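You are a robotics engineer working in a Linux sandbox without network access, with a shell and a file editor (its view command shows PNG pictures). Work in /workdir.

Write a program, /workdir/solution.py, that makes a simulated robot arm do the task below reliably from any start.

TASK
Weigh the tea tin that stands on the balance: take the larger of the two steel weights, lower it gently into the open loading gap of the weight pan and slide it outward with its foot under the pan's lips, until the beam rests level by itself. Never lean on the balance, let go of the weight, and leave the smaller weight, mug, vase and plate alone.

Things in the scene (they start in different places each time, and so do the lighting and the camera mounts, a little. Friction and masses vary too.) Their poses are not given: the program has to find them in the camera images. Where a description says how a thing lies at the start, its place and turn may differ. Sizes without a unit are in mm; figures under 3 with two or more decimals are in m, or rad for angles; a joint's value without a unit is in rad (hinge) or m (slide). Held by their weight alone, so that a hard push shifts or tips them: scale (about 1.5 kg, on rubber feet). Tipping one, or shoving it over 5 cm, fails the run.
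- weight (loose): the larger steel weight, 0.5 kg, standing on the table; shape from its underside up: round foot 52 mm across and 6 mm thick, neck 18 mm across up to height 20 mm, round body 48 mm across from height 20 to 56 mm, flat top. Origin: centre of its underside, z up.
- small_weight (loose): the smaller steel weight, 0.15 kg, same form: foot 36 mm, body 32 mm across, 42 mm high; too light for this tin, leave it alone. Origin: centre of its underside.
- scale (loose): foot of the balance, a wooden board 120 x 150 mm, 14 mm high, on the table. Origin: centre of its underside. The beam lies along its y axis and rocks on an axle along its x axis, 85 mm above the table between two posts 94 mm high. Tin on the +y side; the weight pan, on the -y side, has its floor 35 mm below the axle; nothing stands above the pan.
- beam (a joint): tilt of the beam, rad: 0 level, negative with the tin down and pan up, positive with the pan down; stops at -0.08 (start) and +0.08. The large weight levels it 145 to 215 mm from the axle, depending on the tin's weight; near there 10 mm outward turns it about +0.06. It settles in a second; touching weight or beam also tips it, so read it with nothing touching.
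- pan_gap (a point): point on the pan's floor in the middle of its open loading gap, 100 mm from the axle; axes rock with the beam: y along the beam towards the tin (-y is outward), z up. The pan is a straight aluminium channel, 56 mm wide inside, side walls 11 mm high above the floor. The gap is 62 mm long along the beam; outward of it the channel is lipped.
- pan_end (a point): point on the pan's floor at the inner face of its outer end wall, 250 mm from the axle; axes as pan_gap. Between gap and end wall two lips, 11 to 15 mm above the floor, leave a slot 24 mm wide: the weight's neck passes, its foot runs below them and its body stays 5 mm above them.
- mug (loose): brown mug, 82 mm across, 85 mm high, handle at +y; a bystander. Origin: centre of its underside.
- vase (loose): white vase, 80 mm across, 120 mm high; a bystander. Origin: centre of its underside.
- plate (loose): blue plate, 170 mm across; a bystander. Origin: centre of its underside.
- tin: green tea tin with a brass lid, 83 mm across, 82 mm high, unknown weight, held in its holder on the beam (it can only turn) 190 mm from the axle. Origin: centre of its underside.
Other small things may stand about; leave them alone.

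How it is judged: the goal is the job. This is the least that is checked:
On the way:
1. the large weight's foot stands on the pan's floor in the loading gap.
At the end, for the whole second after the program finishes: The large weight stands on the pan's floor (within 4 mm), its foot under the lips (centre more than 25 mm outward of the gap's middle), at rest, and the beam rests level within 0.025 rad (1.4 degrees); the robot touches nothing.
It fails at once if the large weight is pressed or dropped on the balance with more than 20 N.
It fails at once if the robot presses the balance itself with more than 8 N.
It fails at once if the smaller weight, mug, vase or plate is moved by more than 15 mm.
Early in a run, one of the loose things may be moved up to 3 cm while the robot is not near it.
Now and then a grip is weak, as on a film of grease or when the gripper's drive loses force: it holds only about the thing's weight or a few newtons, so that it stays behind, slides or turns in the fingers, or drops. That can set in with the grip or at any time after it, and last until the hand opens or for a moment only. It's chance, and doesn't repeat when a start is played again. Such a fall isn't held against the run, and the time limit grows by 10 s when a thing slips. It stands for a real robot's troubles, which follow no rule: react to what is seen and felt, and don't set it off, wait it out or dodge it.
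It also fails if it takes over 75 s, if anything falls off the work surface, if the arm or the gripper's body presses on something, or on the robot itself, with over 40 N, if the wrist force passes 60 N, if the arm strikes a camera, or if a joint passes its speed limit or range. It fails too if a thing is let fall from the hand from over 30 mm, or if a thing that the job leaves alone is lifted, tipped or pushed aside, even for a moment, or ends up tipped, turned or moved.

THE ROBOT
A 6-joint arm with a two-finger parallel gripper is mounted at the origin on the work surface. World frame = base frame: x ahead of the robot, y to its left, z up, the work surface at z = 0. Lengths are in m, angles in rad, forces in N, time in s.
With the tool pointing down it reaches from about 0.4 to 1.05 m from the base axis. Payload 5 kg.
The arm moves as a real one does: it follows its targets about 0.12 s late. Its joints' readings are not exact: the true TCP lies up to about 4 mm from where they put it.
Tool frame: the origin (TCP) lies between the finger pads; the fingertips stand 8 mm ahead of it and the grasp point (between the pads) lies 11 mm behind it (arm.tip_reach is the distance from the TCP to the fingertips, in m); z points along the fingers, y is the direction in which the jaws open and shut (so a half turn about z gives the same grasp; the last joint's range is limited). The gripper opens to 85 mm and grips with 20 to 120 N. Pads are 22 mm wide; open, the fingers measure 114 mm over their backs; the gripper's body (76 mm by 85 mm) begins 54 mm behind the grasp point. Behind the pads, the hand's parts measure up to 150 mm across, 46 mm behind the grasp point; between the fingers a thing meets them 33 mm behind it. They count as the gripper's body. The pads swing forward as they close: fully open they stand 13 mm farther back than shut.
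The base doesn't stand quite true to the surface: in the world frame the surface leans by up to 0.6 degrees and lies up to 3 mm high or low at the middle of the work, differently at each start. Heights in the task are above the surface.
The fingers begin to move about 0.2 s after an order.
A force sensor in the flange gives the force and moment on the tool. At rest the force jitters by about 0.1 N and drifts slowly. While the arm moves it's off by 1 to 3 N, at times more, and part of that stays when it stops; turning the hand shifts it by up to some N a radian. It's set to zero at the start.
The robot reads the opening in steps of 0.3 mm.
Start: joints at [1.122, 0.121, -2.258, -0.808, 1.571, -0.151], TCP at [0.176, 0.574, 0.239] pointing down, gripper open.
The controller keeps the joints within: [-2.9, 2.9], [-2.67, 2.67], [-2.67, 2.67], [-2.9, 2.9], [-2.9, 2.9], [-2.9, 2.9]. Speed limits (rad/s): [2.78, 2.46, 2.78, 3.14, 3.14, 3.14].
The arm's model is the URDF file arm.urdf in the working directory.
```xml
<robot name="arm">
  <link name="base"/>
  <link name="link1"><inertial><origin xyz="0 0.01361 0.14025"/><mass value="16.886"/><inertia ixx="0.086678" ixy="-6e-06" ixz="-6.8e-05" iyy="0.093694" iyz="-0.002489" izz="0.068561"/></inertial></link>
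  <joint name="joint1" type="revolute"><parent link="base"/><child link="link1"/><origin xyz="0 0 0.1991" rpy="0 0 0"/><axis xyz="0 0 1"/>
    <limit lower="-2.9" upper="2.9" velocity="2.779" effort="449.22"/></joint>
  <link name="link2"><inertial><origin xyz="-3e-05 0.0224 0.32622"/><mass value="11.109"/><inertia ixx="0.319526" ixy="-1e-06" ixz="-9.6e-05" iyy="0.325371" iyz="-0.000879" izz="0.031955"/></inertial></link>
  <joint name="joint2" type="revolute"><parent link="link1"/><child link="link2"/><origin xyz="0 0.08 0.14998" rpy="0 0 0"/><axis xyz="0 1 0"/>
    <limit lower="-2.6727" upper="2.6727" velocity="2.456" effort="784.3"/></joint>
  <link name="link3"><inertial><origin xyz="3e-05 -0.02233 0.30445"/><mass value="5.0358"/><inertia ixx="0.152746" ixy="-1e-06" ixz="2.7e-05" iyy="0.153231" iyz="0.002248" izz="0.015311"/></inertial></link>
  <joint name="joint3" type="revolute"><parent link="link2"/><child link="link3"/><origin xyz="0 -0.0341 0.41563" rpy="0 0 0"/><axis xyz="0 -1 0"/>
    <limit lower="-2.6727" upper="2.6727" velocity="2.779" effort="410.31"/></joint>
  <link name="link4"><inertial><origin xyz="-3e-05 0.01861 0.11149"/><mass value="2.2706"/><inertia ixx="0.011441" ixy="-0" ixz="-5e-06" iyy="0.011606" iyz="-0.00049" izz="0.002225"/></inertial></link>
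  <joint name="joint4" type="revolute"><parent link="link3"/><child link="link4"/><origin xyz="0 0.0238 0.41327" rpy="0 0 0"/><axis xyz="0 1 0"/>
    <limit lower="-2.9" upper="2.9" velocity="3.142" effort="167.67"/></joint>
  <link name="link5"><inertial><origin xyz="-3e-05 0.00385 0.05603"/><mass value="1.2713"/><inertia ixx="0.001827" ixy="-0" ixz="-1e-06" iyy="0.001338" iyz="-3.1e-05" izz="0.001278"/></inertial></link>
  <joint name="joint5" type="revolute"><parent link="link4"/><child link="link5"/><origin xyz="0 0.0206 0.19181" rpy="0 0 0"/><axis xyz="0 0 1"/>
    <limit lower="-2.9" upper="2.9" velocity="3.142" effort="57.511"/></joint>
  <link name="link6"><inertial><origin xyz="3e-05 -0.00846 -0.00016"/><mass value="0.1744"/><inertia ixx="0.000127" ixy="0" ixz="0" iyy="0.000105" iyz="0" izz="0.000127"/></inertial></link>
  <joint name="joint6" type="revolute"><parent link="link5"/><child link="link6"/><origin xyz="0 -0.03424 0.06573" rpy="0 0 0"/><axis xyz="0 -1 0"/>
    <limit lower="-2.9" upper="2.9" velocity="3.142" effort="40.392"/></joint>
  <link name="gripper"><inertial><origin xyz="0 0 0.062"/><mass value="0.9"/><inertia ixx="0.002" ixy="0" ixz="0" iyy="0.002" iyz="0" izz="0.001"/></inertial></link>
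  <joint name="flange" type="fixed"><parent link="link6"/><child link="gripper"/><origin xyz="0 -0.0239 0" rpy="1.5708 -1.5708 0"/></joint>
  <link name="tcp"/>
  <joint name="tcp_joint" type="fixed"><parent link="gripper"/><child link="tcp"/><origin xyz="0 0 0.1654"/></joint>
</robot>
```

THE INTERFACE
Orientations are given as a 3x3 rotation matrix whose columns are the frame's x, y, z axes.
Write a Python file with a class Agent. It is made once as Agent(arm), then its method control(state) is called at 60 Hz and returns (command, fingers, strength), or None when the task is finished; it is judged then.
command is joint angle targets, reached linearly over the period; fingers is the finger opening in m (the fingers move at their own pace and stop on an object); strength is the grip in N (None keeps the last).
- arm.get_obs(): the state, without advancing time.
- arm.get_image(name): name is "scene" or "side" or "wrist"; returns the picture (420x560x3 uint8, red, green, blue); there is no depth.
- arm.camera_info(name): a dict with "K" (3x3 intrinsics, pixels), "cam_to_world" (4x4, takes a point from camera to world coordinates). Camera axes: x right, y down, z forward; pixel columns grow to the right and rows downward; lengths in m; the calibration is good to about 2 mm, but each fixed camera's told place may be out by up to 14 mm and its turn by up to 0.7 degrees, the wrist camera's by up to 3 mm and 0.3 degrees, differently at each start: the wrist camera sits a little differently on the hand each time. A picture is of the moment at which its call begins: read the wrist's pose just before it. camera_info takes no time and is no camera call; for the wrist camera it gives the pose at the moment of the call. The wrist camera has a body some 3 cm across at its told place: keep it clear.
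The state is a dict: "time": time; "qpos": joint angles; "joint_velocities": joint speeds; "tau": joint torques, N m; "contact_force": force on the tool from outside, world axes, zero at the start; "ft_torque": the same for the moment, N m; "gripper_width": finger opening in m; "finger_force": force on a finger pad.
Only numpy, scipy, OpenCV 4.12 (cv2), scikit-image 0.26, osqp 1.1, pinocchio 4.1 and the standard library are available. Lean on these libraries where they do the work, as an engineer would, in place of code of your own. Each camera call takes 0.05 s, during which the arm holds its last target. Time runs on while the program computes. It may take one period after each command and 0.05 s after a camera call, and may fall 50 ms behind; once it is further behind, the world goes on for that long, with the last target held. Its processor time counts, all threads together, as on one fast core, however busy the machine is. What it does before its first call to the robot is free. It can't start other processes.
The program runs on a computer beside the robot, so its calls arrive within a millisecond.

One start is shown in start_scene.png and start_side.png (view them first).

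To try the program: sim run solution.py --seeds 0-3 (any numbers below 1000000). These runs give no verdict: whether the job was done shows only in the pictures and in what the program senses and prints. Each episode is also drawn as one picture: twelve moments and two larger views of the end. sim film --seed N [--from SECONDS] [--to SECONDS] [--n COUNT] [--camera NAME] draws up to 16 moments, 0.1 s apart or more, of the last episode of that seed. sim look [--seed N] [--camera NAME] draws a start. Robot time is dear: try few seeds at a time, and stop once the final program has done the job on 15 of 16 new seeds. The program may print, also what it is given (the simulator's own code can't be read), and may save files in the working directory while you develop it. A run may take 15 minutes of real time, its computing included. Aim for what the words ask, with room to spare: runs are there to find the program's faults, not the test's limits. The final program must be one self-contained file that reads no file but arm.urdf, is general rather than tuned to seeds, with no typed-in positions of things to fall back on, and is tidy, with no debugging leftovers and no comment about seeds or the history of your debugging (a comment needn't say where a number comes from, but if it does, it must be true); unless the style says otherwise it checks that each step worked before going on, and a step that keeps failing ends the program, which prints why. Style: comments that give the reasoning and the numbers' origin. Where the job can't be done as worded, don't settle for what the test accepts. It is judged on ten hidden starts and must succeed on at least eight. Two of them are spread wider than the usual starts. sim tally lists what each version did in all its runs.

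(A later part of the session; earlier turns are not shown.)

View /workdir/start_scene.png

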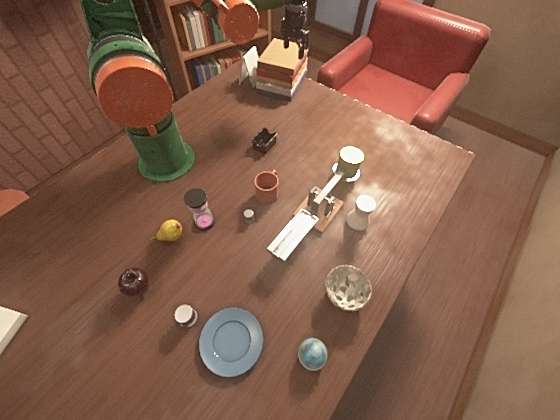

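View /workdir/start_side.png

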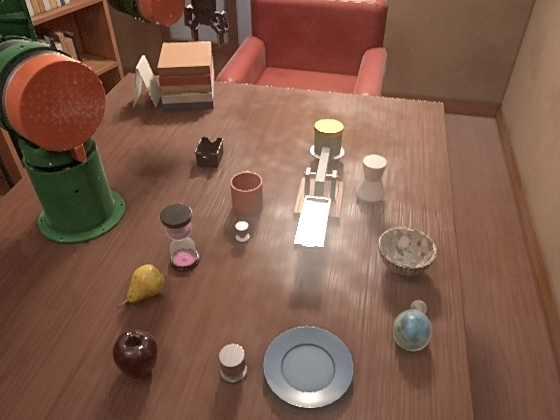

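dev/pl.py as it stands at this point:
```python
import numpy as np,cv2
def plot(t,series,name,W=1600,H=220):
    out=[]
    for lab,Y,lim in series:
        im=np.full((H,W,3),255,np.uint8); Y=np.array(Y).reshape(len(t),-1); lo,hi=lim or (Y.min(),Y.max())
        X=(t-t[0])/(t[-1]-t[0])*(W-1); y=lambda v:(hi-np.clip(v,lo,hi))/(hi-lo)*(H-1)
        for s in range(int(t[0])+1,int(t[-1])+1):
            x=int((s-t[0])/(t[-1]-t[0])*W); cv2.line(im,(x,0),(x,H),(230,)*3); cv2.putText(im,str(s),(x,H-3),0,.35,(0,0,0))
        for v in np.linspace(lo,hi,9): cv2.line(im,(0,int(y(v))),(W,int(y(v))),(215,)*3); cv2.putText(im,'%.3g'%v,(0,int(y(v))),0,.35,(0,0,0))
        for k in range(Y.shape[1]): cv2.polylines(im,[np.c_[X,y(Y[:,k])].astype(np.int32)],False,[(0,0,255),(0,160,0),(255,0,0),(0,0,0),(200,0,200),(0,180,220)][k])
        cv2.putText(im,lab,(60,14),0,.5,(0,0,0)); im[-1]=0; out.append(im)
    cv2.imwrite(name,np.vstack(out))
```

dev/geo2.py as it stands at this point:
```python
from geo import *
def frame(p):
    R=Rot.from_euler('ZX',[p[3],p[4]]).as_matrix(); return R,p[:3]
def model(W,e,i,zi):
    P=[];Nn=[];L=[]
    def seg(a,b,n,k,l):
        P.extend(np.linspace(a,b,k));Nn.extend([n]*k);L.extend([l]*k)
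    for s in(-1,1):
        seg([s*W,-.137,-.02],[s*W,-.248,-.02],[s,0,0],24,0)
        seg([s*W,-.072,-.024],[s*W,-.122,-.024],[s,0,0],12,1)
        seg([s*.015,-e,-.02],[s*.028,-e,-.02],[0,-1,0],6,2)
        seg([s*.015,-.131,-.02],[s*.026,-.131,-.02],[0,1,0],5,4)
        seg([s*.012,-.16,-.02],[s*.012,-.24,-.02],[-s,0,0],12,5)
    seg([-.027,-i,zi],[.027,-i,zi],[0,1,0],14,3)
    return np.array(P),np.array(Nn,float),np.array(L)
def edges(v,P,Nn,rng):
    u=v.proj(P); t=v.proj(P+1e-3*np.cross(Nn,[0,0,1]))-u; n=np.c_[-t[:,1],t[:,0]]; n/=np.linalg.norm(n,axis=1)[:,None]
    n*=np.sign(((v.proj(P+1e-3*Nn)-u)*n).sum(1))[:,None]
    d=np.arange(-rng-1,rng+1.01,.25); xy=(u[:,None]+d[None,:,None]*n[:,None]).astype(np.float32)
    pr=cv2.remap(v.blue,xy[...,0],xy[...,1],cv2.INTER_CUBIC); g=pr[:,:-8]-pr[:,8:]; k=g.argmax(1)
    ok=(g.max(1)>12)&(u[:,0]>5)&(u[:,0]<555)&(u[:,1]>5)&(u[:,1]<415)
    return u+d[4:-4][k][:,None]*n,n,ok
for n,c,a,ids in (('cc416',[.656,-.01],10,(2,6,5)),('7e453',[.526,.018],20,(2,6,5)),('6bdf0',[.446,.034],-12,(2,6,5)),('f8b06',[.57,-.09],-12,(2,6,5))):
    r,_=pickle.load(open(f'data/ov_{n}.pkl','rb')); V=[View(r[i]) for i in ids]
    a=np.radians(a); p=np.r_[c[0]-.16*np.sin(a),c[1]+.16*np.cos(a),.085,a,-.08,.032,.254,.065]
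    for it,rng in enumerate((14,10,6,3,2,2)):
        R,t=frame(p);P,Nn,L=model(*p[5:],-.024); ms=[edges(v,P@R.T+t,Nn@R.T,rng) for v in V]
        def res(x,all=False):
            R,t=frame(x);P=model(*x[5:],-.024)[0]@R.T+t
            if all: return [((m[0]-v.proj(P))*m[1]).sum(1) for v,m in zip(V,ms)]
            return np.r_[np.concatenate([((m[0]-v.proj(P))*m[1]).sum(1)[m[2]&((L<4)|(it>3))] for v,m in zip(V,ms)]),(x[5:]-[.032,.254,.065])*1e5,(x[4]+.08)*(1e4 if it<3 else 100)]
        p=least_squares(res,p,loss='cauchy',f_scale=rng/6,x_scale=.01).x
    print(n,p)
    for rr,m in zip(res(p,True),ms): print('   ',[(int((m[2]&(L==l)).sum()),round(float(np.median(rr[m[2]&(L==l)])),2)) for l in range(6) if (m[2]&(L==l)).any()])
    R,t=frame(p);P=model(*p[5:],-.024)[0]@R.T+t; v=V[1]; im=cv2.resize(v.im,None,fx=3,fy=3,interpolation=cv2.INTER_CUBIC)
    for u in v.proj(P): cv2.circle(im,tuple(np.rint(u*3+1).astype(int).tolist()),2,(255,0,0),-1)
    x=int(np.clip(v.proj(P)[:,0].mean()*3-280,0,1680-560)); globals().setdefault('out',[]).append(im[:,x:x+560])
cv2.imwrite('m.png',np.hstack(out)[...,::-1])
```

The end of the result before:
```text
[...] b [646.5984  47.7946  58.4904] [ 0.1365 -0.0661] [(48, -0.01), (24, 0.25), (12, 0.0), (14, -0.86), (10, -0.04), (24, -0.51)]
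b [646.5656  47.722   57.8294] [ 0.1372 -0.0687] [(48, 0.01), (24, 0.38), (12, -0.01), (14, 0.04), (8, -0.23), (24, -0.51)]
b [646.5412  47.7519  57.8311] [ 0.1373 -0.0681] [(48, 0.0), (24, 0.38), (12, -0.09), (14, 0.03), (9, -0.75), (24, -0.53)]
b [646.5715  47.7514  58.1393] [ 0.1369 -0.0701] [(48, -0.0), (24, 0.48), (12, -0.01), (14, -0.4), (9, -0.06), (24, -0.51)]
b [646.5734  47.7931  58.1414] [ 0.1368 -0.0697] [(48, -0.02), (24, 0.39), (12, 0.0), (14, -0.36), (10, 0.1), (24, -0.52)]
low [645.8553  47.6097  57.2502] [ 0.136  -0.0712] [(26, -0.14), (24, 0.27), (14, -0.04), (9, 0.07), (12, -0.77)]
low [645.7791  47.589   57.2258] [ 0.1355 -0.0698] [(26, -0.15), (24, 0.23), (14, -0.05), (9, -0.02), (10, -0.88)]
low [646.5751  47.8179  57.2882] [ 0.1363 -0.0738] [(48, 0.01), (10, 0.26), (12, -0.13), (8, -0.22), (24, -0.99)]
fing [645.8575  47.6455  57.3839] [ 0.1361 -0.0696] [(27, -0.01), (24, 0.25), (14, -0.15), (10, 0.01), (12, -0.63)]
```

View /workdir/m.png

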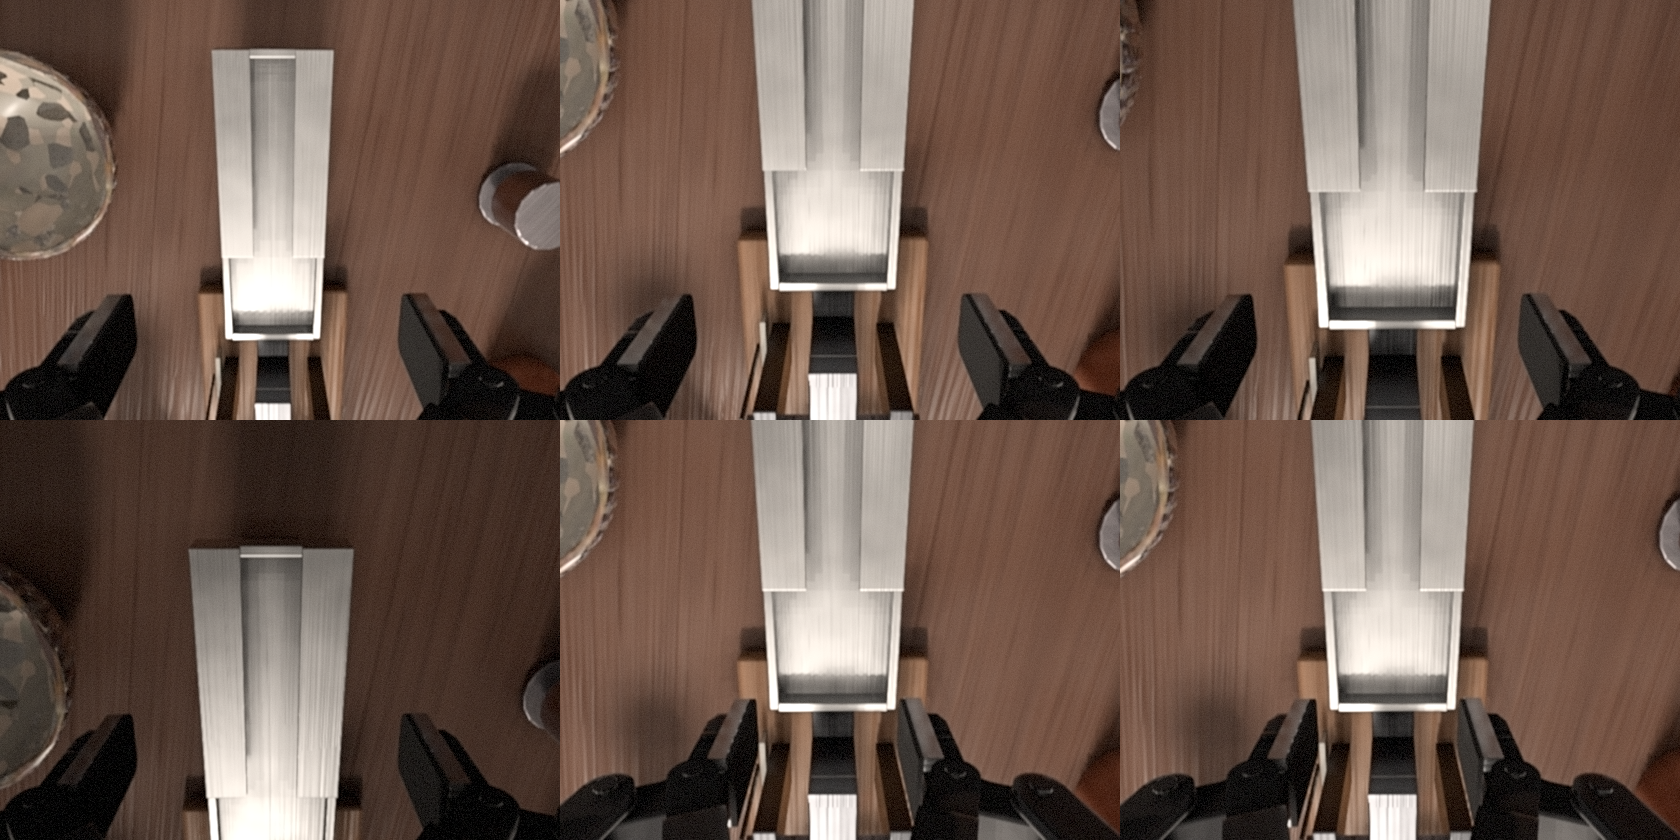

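```bash
cd /workdir; cat > solution.py <<'E'
"""Weigh the tea tin: load the large weight into the pan and slide it until the beam rests level."""
from collections import deque
from dataclasses import dataclass, replace

import cv2
import numpy as np
import pinocchio as pin
from scipy import ndimage
from scipy.optimize import least_squares
from skimage.feature import peak_local_max

cv2.setNumThreads(1)

RATE = 60
X, Y, Z = np.eye(3)

WEIGHT_HEIGHT, BODY_RADIUS, FOOT_RADIUS = 0.056, 0.024, 0.026
AXLE_HEIGHT, FLOOR_DROP = 0.085, 0.035
WALL_TOP, LIP_TOP = 0.011, 0.015
GAP, LIPS_BEGIN = 0.100, 0.131
STOP = 0.08
LEVEL_RANGE = (0.145, 0.215)
TILT_PER_METRE = 6.0
PAN_HALF_WIDTH, PAN_INNER, PAN_OUTER = 0.032, 0.065, 0.254
PAN_MIDDLE = (PAN_INNER + PAN_OUTER) / 2

LEVEL_ENOUGH = 0.010
GRIP_HEIGHT = 0.034
OPEN, SHUT, STRENGTH = 0.085, 0.030, 70.0
TRAVEL_Z, SEARCH_Z, READ_Z = 0.19, 0.27, 0.20
READ_RADIUS = 0.170


class Setback(Exception):
    """A step did not work; the job looks again and goes on from what it finds."""


class GiveUp(Exception):
    """The job cannot go on."""


def shift(*xyz):
    return pin.SE3(np.eye(3), np.array(xyz, float))


def turn(axis, angle):
    return pin.SE3(pin.exp3(axis * angle), np.zeros(3))


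def apply(frame, points):
    return points @ frame.rotation.T + frame.translation


def hand_down(xy, z, yaw):
    return shift(*xy[:2], z) * turn(Z, yaw) * turn(X, np.pi)


@dataclass(frozen=True)
class Balance:
    x: float
    y: float
    z: float
    yaw: float
    lean: float = 0.0
    tilt: float = -STOP

    def floor(self, radius=0.0, height=0.0):
        return (shift(self.x, self.y, self.z) * turn(Z, self.yaw) * turn(X, self.lean + self.tilt)
                * shift(0, -radius, height - FLOOR_DROP))

    @property
    def hand_yaw(self):
        return self.yaw - np.pi / 2

    @staticmethod
    def from_pan(xy, yaw):
        return Balance(xy[0] - PAN_MIDDLE * np.sin(yaw), xy[1] + PAN_MIDDLE * np.cos(yaw), AXLE_HEIGHT, yaw)


def pan_outline(spacing):
    w = PAN_HALF_WIDTH
    lines = [((-0.028, -PAN_INNER, WALL_TOP), (0.028, -PAN_INNER, WALL_TOP), Y)]
    for s in (-1, 1):
        lines += [((s * w, -LIPS_BEGIN - 0.006, LIP_TOP), (s * w, 0.005 - PAN_OUTER, LIP_TOP), s * X),
                  ((s * w, -PAN_INNER - 0.005, WALL_TOP), (s * w, 0.010 - LIPS_BEGIN, WALL_TOP), s * X),
                  ((s * 0.014, -PAN_OUTER, LIP_TOP), (s * 0.029, -PAN_OUTER, LIP_TOP), -Y)]
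    points, normals = [], []
    for a, b, normal in lines:
        step = spacing if normal[0] else spacing / 2
        count = max(2, round(np.linalg.norm(np.subtract(a, b)) / step))
        points += list(np.linspace(a, b, count))
        normals += [normal] * count
    return np.array(points), np.array(normals)


def rim_outline(count):
    angles = np.arange(count) * 2 * np.pi / count
    normals = np.c_[np.cos(angles), np.sin(angles), np.zeros(count)]
    return BODY_RADIUS * normals, normals


PAN_FINE, PAN_COARSE = pan_outline(0.004), pan_outline(0.022)
RIM_FINE, RIM_COARSE = rim_outline(72), rim_outline(16)


@dataclass(frozen=True)
class Grid:
    corner: np.ndarray
    cell: float
    size: tuple

    @staticmethod
    def around(xy, half, cell):
        n = 2 * round(half / cell) + 1
        return Grid(np.asarray(xy[:2]) - cell * (n // 2), cell, (n, n))

    def xy(self, row, col):
        return self.corner + self.cell * np.array([col, row])


WORK_AREA = Grid(np.array([0.10, -0.70]), 0.004, (250, 340))


class View:
    def __init__(self, image, info):
        self.K = np.asarray(info["K"])
        self.camera = pin.SE3(np.asarray(info["cam_to_world"], float))
        self.rgb = cv2.GaussianBlur(image.astype(np.float32), (0, 0), 0.7)
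        red, _, self.blue = cv2.split(self.rgb)
        self.metal = (np.clip(((self.blue + 10) / (red + 10) - 0.6) / 0.35, 0, 1)
                      * np.clip((self.blue - 50) / 60, 0, 1))
        self.free = np.ones(image.shape[:2], np.uint8)

    def project(self, points):
        rays = apply(self.camera.inverse(), points) @ self.K.T
        return rays[:, :2] / rays[:, 2:]

    def hide_weight(self, frame):
        ring = RIM_COARSE[1] * (FOOT_RADIUS + 0.002)
        pixels = self.project(apply(frame, np.vstack([ring, ring + WEIGHT_HEIGHT * Z])))
        cv2.fillConvexPoly(self.free, cv2.convexHull(np.rint(pixels).astype(np.int32)), 0)

    def plan(self, layer, grid, z):
        cells = np.array([[grid.cell, 0, grid.corner[0]], [0, grid.cell, grid.corner[1]], [0, 0, z], [0, 0, 1]])
        homography = self.K @ self.camera.inverse().homogeneous[:3] @ cells
        layer = np.where(self.free, layer, np.nan).astype(np.float32)
        return cv2.warpPerspective(layer, homography, grid.size, flags=cv2.INTER_LINEAR | cv2.WARP_INVERSE_MAP,
                                   borderValue=np.nan)

    def edges(self, points, normals, reach, either_way=False):
        pixels = self.project(points)
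        along = self.project(points + 1e-3 * np.cross(normals, Z)) - pixels
        across = along[:, ::-1] * [1, -1] / np.linalg.norm(along, axis=1, keepdims=True)
        across *= np.sign(np.sum((self.project(points + 1e-3 * normals) - pixels) * across, 1, keepdims=True))
        steps = np.arange(-reach - 1, reach + 1.1, 0.25)
        samples = (pixels[:, None] + steps[:, None] * across[:, None]).astype(np.float32)
        profile = cv2.remap(self.blue, samples, None, cv2.INTER_CUBIC)
        seen = cv2.remap(self.free, samples, None, cv2.INTER_NEAREST).all(1)
        drop = profile[:, :-8] - profile[:, 8:]
        if either_way:
            drop = np.abs(drop)
        found = pixels + steps[4:-4][drop.argmax(1)][:, None] * across
        return found, across, seen, seen & (drop.max(1) > 10)


def outline_score(plan, cell, points, normals, margin):
    inner, outer = (np.rint((points + s * margin * normals)[:, :2] / cell).astype(int) for s in (-1, 1))
    pad = max(np.abs(inner).max(), np.abs(outer).max())
    rows, cols = plan.shape
    padded = np.pad(plan, pad, constant_values=np.nan)
    score = np.zeros_like(plan)
    for (a, b), (c, d) in zip(inner + pad, outer + pad):
        contrast = padded[b:b + rows, a:a + cols] - padded[d:d + rows, c:c + cols]
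        score += np.clip(cv2.patchNaNs(contrast, 0), -0.4, 0.4)
    return score / (0.4 * len(points))


def pan_scores(view, grid, yaws):
    rest = Balance(0, 0, AXLE_HEIGHT, 0).floor(PAN_MIDDLE, LIP_TOP)
    plan = view.plan(view.metal, grid, rest.translation[2])
    points, normals = PAN_COARSE[0] + PAN_MIDDLE * Y, PAN_COARSE[1]
    return np.array([outline_score(plan, grid.cell, apply(turn(Z, yaw), points), apply(turn(Z, yaw), normals), 0.008)
                     for yaw in yaws])


def weight_scores(view, grid, z=WEIGHT_HEIGHT):
    return outline_score(view.plan(view.metal, grid, z), grid.cell, *RIM_COARSE, 0.005)


def agreed_peaks(scores, grid, count):
    slack = round(0.016 / grid.cell)
    size = (3, 2 * slack + 1, 2 * slack + 1)[-scores[0].ndim:]
    total = sum(ndimage.maximum_filter(s, size) + 0.1 * s for s in scores)
    best = total.max(0) if total.ndim == 3 else total
    return [(grid.xy(row, col), total[..., row, col].argmax())
            for row, col in peak_local_max(best, round(0.04 / grid.cell), num_peaks=count)]


def fit_outline(view, outline, frame_of, start, spread, reaches, either_way=False):
    points, normals = outline
    start = np.array(start, float)
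    values = start
    for reach in reaches:
        frame = frame_of(values)
        found, across, seen, good = view.edges(apply(frame, points), normals @ frame.rotation.T, reach, either_way)

        def misses(v):
            return np.sum((found - view.project(apply(frame_of(v), points))) * across, 1)

        values = least_squares(lambda v: np.r_[misses(v)[good], 0.3 * (v - start) / spread], values,
                               loss="cauchy", f_scale=reach / 5, x_scale=spread, max_nfev=12).x
    return values, (good & (np.abs(misses(values)) < 1.2)), seen


def fit_pan(view, guess, free, reaches=(10, 5, 2, 2)):
    spreads = dict(x=0.01, y=0.01, z=0.01, yaw=0.05, lean=0.01, tilt=0.1)

    def balance(values):
        return replace(guess, **dict(zip(free, values)))

    values, hit, seen = fit_outline(view, PAN_FINE, lambda v: balance(v).floor(), [getattr(guess, n) for n in free],
                                    np.array([spreads[n] for n in free]), reaches)
    fit_pan.last = (hit.sum(), seen.sum())
    for side in (X, -X, Y, -Y):
        part = PAN_FINE[1] @ side > 0.5
        if (seen & part).sum() >= 6 and (hit & part).sum() < 0.4 * (seen & part).sum():
            return None
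    return balance(values) if hit.sum() >= 25 else None


def fit_weight(view, guess, reaches=(8, 4, 2, 2), either_way=False):
    def top(values):
        return pin.SE3(guess.rotation, values) * shift(0, 0, WEIGHT_HEIGHT)

    values, hit, seen = fit_outline(view, RIM_FINE, top, guess.translation, np.full(3, 0.01), reaches, either_way)
    fit_weight.last = (hit.sum(), seen.sum())
    return pin.SE3(guess.rotation, values) if hit.sum() >= max(24, 0.5 * seen.sum()) else None


def search_pan(view, guess):
    yaws = guess.yaw + np.radians(np.arange(-24, 25, 2))
    grid = Grid.around(guess.floor(PAN_MIDDLE).translation, 0.20, 0.003)
    scores = pan_scores(view, grid, yaws)
    index, row, col = np.unravel_index(scores.argmax(), scores.shape)
    found = Balance.from_pan(grid.xy(row, col), yaws[index])
    return replace(guess, x=found.x, y=found.y, yaw=found.yaw)


def search_weight(view, xy, half):
    grid = Grid.around(xy, half + 0.03, 0.002)
    scores = weight_scores(view, grid)
    for row, col in peak_local_max(scores, 10, threshold_abs=0.4, num_peaks=3):
        weight = fit_weight(view, shift(*grid.xy(row, col), 0))
        if weight is not None and abs(weight.translation[2]) < 0.014:
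            return weight
    return None


def clearest_yaw(view, weight, yaws, preferred):
    chroma = np.log((view.rgb[..., 1:] + 10) / (view.rgb[..., :1] + 10))
    unlike = np.linalg.norm(chroma - np.median(chroma[::4, ::4], (0, 1)), axis=2)
    view.hide_weight(weight)
    grid = Grid.around(weight.translation, 0.11, 0.004)
    clutter = np.nan_to_num(view.plan(np.clip(unlike / 0.12 - 1, 0, 1), grid, 0.05))
    offsets = np.moveaxis(grid.cell * np.indices(clutter.shape)[::-1], 0, -1) + grid.corner - weight.translation[:2]

    def cost(yaw):
        side, jaw = np.moveaxis(np.abs(offsets @ turn(Z, yaw).rotation[:2, :2]), -1, 0)
        near = np.clip((0.095 - jaw) / 0.035, 0, 1) * np.clip((0.045 - side) / 0.030, 0, 1)
        return np.sum(near * clutter) / near.sum() + 0.01 * abs(yaw - preferred)

    return min(yaws, key=cost)


HAND_ON_WEIGHT = shift(0, 0, GRIP_HEIGHT) * turn(Z, -np.pi / 2) * turn(X, np.pi)


class Agent:
    def __init__(self, arm):
        self.arm = arm
        self.model = pin.buildModelFromUrdf("arm.urdf")
        self.data = self.model.createData()
        self.tcp = self.model.getFrameId("tcp")
        self.state = arm.get_obs()
        self.target = np.array(self.state["qpos"])
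        self.fingers = OPEN
        self.forces = deque(maxlen=12)
        self.balance = None
        self.grip = HAND_ON_WEIGHT
        self.steps = self.job()

    def control(self, state):
        self.state = state
        self.forces.append(np.array(state["contact_force"]))
        try:
            next(self.steps)
        except StopIteration:
            return None
        except GiveUp as reason:
            print(f"Giving up: {reason}")
            return None
        return self.target, self.fingers, STRENGTH

    def pose(self, q=None):
        pin.framesForwardKinematics(self.model, self.data, self.target if q is None else np.asarray(q))
        return self.data.oMf[self.tcp].copy()

    def joints_for(self, goal, q):
        for _ in range(30):
            error = pin.log6(self.pose(q).actInv(goal)).vector
            if np.abs(error).max() < 1e-6:
                return q
            q = q + np.linalg.solve(pin.computeFrameJacobian(self.model, self.data, q, self.tcp), error)
        raise GiveUp("a pose is out of reach")

    def force(self, samples):
        return np.mean(list(self.forces)[-samples:], axis=0)

    def wait(self, seconds, watch=None):
        for _ in range(round(seconds * RATE)):
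            yield
            if watch:
                watch()

    def follow(self, path, seconds, watch=None):
        count = round(seconds * RATE)
        for u in np.arange(1, count + 1) / count:
            self.target = self.joints_for(path(u ** 3 * (10 - 15 * u + 6 * u * u)), self.target)
            yield
            if watch:
                watch()

    def move(self, goal, speed=0.5, accel=1.0, watch=None):
        start = self.pose()
        line = goal.translation - start.translation
        spin = pin.log3(goal.rotation @ start.rotation.T)
        length = np.linalg.norm(line)
        seconds = max(0.3, 1.875 * length / speed, np.sqrt(5.77 * length / accel), 1.875 * np.linalg.norm(spin) / 2.2)
        yield from self.follow(lambda u: pin.SE3(pin.exp3(u * spin) @ start.rotation, start.translation + u * line),
                               seconds, watch)

    def rise(self, z, **options):
        pose = self.pose()
        if pose.translation[2] < z:
            yield from self.move(shift(0, 0, z - pose.translation[2]) * pose, **options)

    def look(self, camera="wrist"):
        info = self.arm.camera_info(camera)
        self.hand_in_view = self.pose(self.arm.get_obs()["qpos"])
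        return View(self.arm.get_image(camera), info)

    def holding(self):
        return abs(self.state["gripper_width"] - 2 * BODY_RADIUS) < 0.004

    def check_held(self):
        if not self.holding():
            raise Setback("the weight left the fingers")

    def guard(self, sideways, upward):
        zero = self.force(12)

        def watch():
            change = self.force(3) - zero
            if np.linalg.norm(change[:2]) > sideways or abs(change[2]) > upward:
                raise Setback(f"unexpected force {np.round(change, 1)} N")
        return watch

    def reading_pose(self, z=READ_Z):
        return hand_down(replace(self.balance, tilt=0).floor(READ_RADIUS).translation, z, self.balance.hand_yaw)

    def find_balance(self, views):
        yaws = np.radians(np.arange(-76, 77, 4))
        for xy, index in agreed_peaks([pan_scores(v, WORK_AREA, yaws) for v in views], WORK_AREA, 3):
            self.balance = Balance.from_pan(xy, yaws[index])
            yield from self.move(self.reading_pose(SEARCH_Z), speed=0.6)
            yield from self.wait(0.3)
            view = self.look()
            found = fit_pan(view, search_pan(view, self.balance), ("x", "y", "z", "yaw"))
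            if found is None:
                continue
            self.balance = found
            yield from self.move(self.reading_pose(), accel=0.6)
            yield from self.wait(0.4)
            found = fit_pan(self.look(), found, ("x", "y", "z", "yaw", "lean"))
            if found is not None:
                self.balance = found
                return
        raise GiveUp("the balance was not found")

    def pick(self, views):
        for xy, _ in agreed_peaks([weight_scores(v, WORK_AREA) for v in views], WORK_AREA, 5):
            yield from self.move(hand_down(xy, SEARCH_Z, self.balance.hand_yaw))
            yield from self.wait(0.3)
            view = self.look()
            weight = search_weight(view, xy, 0.08)
            if weight is not None:
                break
        else:
            raise GiveUp("no weight")
        xy = weight.translation[:2]
        bearing = np.arctan2(xy[1], xy[0])
        yaws = [a for a in self.balance.hand_yaw + np.radians(np.arange(-165, 166, 15)) if abs(bearing - a) < 2.5]
        yaw = clearest_yaw(view, weight, yaws, self.balance.hand_yaw)
        yield from self.move(hand_down(xy, 0.17, yaw), accel=0.6)
        yield from self.wait(0.3)
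        weight = search_weight(self.look(), xy, 0.04)
        print("weight", weight.translation, yaw - self.balance.hand_yaw, fit_weight.last)
        x, y, z = weight.translation
        yield from self.move(hand_down((x, y), z + GRIP_HEIGHT, yaw), accel=0.4, watch=self.guard(8, 8))
        yield from self.wait(0.2)
        self.fingers = SHUT
        yield from self.wait(0.7)
        self.check_held()
        yield from self.rise(TRAVEL_Z, accel=0.5, watch=self.check_held)

    def see_grip(self, view):
        weight = fit_weight(view, self.hand_in_view * self.grip.inverse(), (16, 8, 4, 2, 2))
        print("grip", weight and self.hand_in_view.actInv(weight).translation, fit_weight.last)
        if weight is not None:
            self.grip = weight.actInv(self.hand_in_view)
        view.hide_weight(self.hand_in_view * self.grip.inverse())

    def load(self):
        self.see_grip(self.look())
        yield from self.move(self.reading_pose(), speed=0.3, accel=0.5, watch=self.check_held)
        yield from self.wait(0.3)
        view = self.look()
        self.see_grip(view)
        b = fit_pan(view, self.balance, ("x", "y", "yaw"))
        print(b, fit_pan.last)
        pan = self.balance
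        yield from self.move(pan.floor(GAP, 0.028) * turn(X, 0.02) * self.grip, accel=0.4, watch=self.check_held)
        yield from self.wait(0.5)
        view = self.look()
        self.see_grip(view)
        pan = fit_pan(view, pan, ("x", "y", "z"), (6, 3, 2))
        print(pan, fit_pan.last)
        watch = self.guard(5, 4)
        yield from self.move(pan.floor(GAP, 0.018) * turn(X, 0.02) * self.grip, accel=0.1, watch=watch)
        yield from self.move(pan.floor(GAP, 0.005) * turn(X, 0.02) * self.grip, accel=0.08, watch=watch)
        watch = self.guard(6, 14)
        pan = replace(pan, tilt=-0.04)
        yield from self.move(pan.floor(GAP) * turn(X, 0.02) * self.grip, accel=0.06, watch=watch)
        yield from self.wait(0.4, watch)
        self.look()
        self.pan = pan

    def slide(self, r0, r1, bias):
        pan = self.pan
        yield from self.follow(lambda u: replace(pan, tilt=pan.tilt * (1 - u)).floor(r0 + u * (r1 - r0)) * turn(X, bias * (1 - u)) * self.grip,
                               max(1.0, np.sqrt(5.77 * abs(r1 - r0) / 0.1)), self.guard(8, 10))
        yield from self.wait(0.4)
        self.look()

    def job(self):
        views = [self.look("scene"), self.look("side")]
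        yield from self.find_balance(views)
        print(self.balance, fit_pan.last, self.state["time"])
        yield from self.pick(views)
        yield from self.load()
        r = 0.18
        yield from self.slide(GAP, r, 0.02)
        for i in range(4):
            self.fingers = OPEN
            yield from self.wait(0.6)
            yield from self.move(self.reading_pose(), accel=0.6)
            for k in range(4):
                yield from self.wait(0.3)
                view = self.look()
                fits = []
                for t in (-0.06, 0, 0.06):
                    b = replace(self.balance, tilt=t)
                    view.hide_weight(b.floor(r))
                    b = fit_pan(view, b, ("x", "y", "yaw", "tilt"))
                    if b:
                        fits.append((fit_pan.last[0], b))
                b = max(fits, key=lambda f: f[0])[1]
                w = fit_weight(View.__new__(View) if 0 else (setattr(view, "free", np.ones_like(view.free)) or view), b.floor(r), either_way=True)
                print(round(self.state["time"], 2), r, [(f[0], round(f[1].tilt, 4)) for f in fits], np.round([b.x - self.balance.x, b.y - self.balance.y], 4), w and b.floor().actInv(w).translation, fit_weight.last)
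            if abs(b.tilt) < LEVEL_ENOUGH:
                return
            self.pan = replace(self.pan, tilt=b.tilt)
            yield from self.move(self.pan.floor(r) * self.grip, accel=0.4)
            yield from self.wait(0.2)
            self.look()
            self.fingers = SHUT
            yield from self.wait(0.7)
            r1 = r - b.tilt / TILT_PER_METRE * (1.8 if abs(b.tilt) > 0.073 and i == 0 else 1)
            yield from self.slide(r, r1, 0)
            r = r1
E
cat > dev/tail.py <<'E'

import pickle as _p, hashlib as _h, traceback as _t
np.set_printoptions(precision=4,suppress=True,linewidth=170)
_A=Agent
class _Arm:
    def __init__(s,a,rec): s.a=a; s.rec=rec
    def __getattr__(s,n): return getattr(s.a,n)
    def get_image(s,c):
        ci=s.a.camera_info(c); o=s.a.get_obs(); im=s.a.get_image(c)
        s.rec.append(dict(cam=c,K=ci['K'],T=ci['cam_to_world'],im=im,q=o['qpos'],t=o['time'],w=o['gripper_width'])); return im
class Agent(_A):
    def __init__(s,arm):
        s.rec=[]; s.log=[]; super().__init__(_Arm(arm,s.rec))
    def control(s,st):
        s.log.append(dict(st,cmd=s.target.copy(),fing=s.fingers))
        try: r=super().control(st)
        except Exception: print(_t.format_exc()[-900:]); r=None
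        if r is None or st['time']>74.5 and not hasattr(s,'dumped'):
            s.dumped=1
            n='data/run_%s.pkl'%_h.md5(s.rec[0]['T'].tobytes()).hexdigest()[:5]; print(n)
            _p.dump((s.rec,s.log),open(n,'wb'))
        return r
E
cat > dev/show.py <<'E'
import sys,pickle,numpy as np,cv2
from pl import plot
r,l=pickle.load(open(f'data/run_{sys.argv[1]}.pkl','rb'))
idx=[int(a) for a in sys.argv[2:]] or range(2,len(r))
ims=[]
for i in idx:
    im=r[i]['im'].copy(); cv2.putText(im,'%d t=%.1f'%(i,r[i]['t']),(5,18),0,.6,(255,255,0),2); ims.append(im)
n=4 if len(ims)>9 else 3
while len(ims)%n: ims.append(ims[0]*0)
cv2.imwrite('m.png',np.vstack([np.hstack(ims[i:i+n]) for i in range(0,len(ims),n)])[...,::-1])
t=np.array([s['time'] for s in l])
plot(t,[('F',[s['contact_force'] for s in l],(-12,12)),('M',[s['ft_torque'] for s in l],(-.8,.8)),('w',[s['gripper_width'] for s in l],(.025,.09)),('ff',[s['finger_force'] for s in l],(0,100))],'m2.png')
E
cat solution.py dev/tail.py > dev/rec.py; sim run dev/rec.py --seeds 3
```

```text
seed 3: ran (31.42 s, 0.18 s of it while the program computed)
  peaks (forces smoothed over 0.04 s; joint_speed as a share of its limit): {'wrist_N': 18.61, 'joint_speed': 0.46}
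  printed:
    Balance(x=np.float64(0.632627992799291), y=np.float64(0.1490359183640882), z=np.float64(0.08570980448637851), yaw=np.float64(0.1368653394930634), lean=np.float64(0.009141430159228749), tilt=-0.08) (np.int64(126), np.int64(126)) 4.2667
    weight [ 0.4714 -0.0243 -0.0122] 0.0 (np.int64(69), np.int64(72))
    grip [-0.0017 -0.0005  0.0299] (np.int64(36), np.int64(59))
    grip [-0.0023 -0.0006  0.0307] (np.int64(41), np.int64(59))
    Balance(x=np.float64(0.6326865917103257), y=np.float64(0.14897341885293772), z=np.float64(0.08570980448637851), yaw=np.float64(0.13653169258571574), lean=np.float64(0.009141430159228749), tilt=-0.08) (np.int64(64), np.int64(64))
    grip [-0.0021 -0.0005  0.0304] (np.int64(44), np.int64(59))
    Balance(x=np.float64(0.6317812938079169), y=np.float64(0.14891819059517622), z=np.float64(0.08501359581981044), yaw=np.float64(0.1368653394930634), lean=np.float64(0.009141430159228749), tilt=-0.08) (np.int64(44), np.int64(44))
    22.18 0.18 [(np.int64(108), np.float64(0.0319)), (np.int64(107), np.float64(0.0318)), (np.int64(107), np.float64(0.0317))] [ 0.0001 -0.0002] [-0.0014 -0.1815 -0.0117] (np.int64(55), np.int64(72))
    22.53 0.18 [(np.int64(107), np.float64(0.03)), (np.int64(107), np.float64(0.0299)), (np.int64(107), np.float64(0.0298))] [ 0.0001 -0.0001] [-0.0014 -0.1816 -0.0118] (np.int64(58), np.int64(72))
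    22.88 0.18 [(np.int64(109), np.float64(0.0311)), (np.int64(108), np.float64(0.031)), (np.int64(108), np.float64(0.0309))] [ 0.0001 -0.0002] [-0.0015 -0.1815 -0.0118] (np.int64(54), np.int64(72))
    23.23 0.18 [(np.int64(108), np.float64(0.0309)), (np.int64(108), np.float64(0.0311)), (np.int64(108), np.float64(0.0313))] [ 0.0001 -0.0002] [-0.0013 -0.1814 -0.0117] (np.int64(53), np.int64(72))
    29.02 0.17484206124458773 [(np.int64(109), np.float64(0.0055)), (np.int64(108), np.float64(0.0055)), (np.int64(108), np.float64(0.0054))] [ 0.0001 -0.0001] [-0.0014 -0.1758 -0.0122] (np.int64(51), np.int64(72))
    29.37 0.17484206124458773 [(np.int64(109), np.float64(0.0066)), (np.int64(108), np.float64(0.0063)), (np.int64(108), np.float64(0.0064))] [ 0.0002 -0.0001] [-0.0012 -0.1757 -0.0112] (np.int64(49), np.int64(72))
    29.72 0.17484206124458773 [(np.int64(109), np.float64(0.0057)), (np.int64(108), np.float64(0.0061)), (np.int64(108), np.float64(0.006))] [ 0.0001 -0.0001] [-0.0012 -0.1758 -0.011 ] (np.int64(51), np.int64(72))
    30.07 0.17484206124458773 [(np.int64(109), np.float64(0.0059)), (np.int64(108), np.float64(0.0055)), (np.int64(108), np.float64(0.0056))] [ 0.0001 -0.0001] [-0.0008 -0.1763 -0.0087] (np.int64(51), np.int64(72))
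    data/run_cc416.pkl
seed 3 drawn, picture: /workdir/pics/film_7_3.png
1 run
```

```bash
cd /workdir; python3 dev/show.py cc416 4 5 6 7 8 9 10 11 15
```

View /workdir/m.png

View /workdir/m2.png

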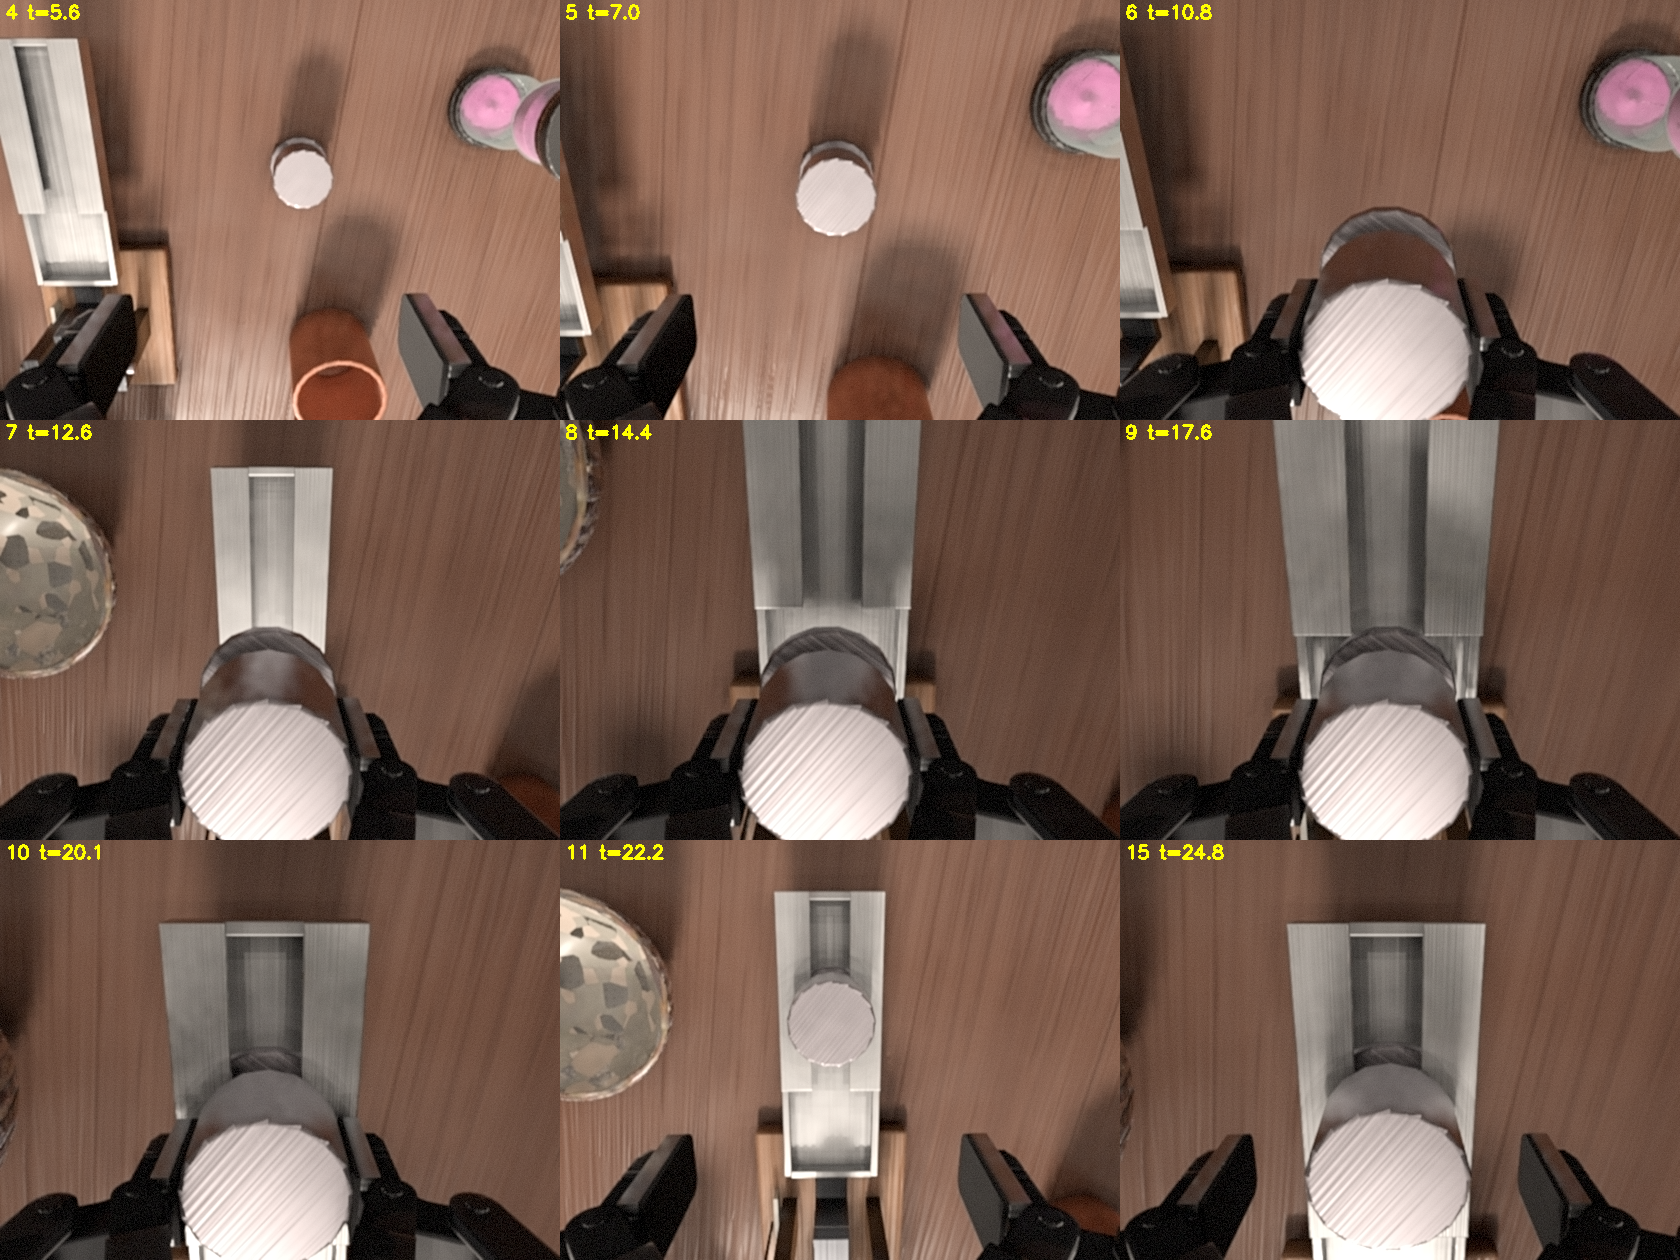

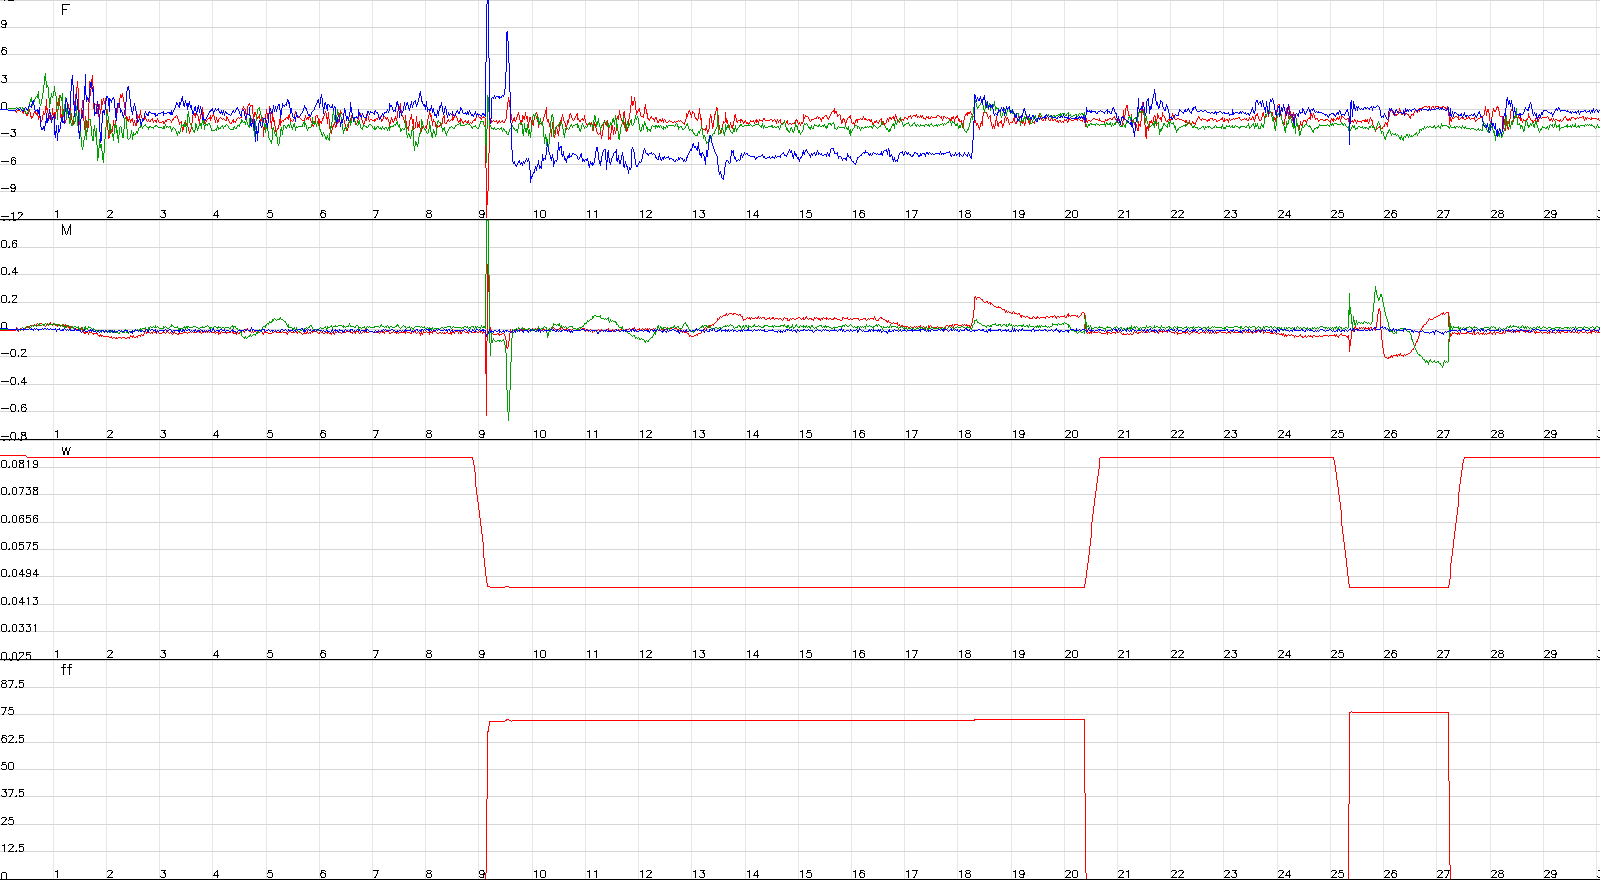

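```bash
cd /workdir; cat > dev/a3.py <<'E'
import pickle,sys,cv2,numpy as np
sys.path.insert(0,'.')
import solution as S, pinocchio as pin
from scipy.optimize import least_squares
r,l=pickle.load(open('data/run_cc416.pkl','rb'))
z=lambda i,x,y,w,f:cv2.resize(r[i]['im'][y:y+w,x:x+w],(700,700),interpolation=cv2.INTER_CUBIC)
cv2.imwrite('m.png',np.vstack([np.hstack([z(6,165,200,220,0),z(5,216,130,120,0)]),np.hstack([z(11,210,115,120,0),z(15,160,200,220,0)])])[...,::-1])
V=lambda x:S.View(x['im'],dict(K=x['K'],cam_to_world=x['T']))
def tri(views,xy):
    p=np.r_[xy,.056,.023]; N=S.RIM_FINE[1]
    for reach in (8,4,2,2):
        ms=[v.edges(p[:3]+p[3]*N,N,reach) for v in views]
        p=least_squares(lambda p:np.concatenate([((m[0]-v.project(p[:3]+p[3]*N))*m[1]).sum(1)[m[3]] for v,m in zip(views,ms)]),p,loss='cauchy',f_scale=reach/4,x_scale=.01).x
    return p*1e3
for n,ids,xy in (('cc416',(2,5,6),(.474,-.028)),('6bdf0',(2,5,6),(.519,-.007))):
    q,_=pickle.load(open(f'data/ov_{n}.pkl','rb')); print(tri([V(q[i]) for i in ids],xy))
E
python3 dev/a3.py
```

View /workdir/m.png

```text
[474.06753599 -26.99082212  56.03335816  22.91177334]
[519.24880312  -3.0596264   55.01378864  23.40606955]
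```

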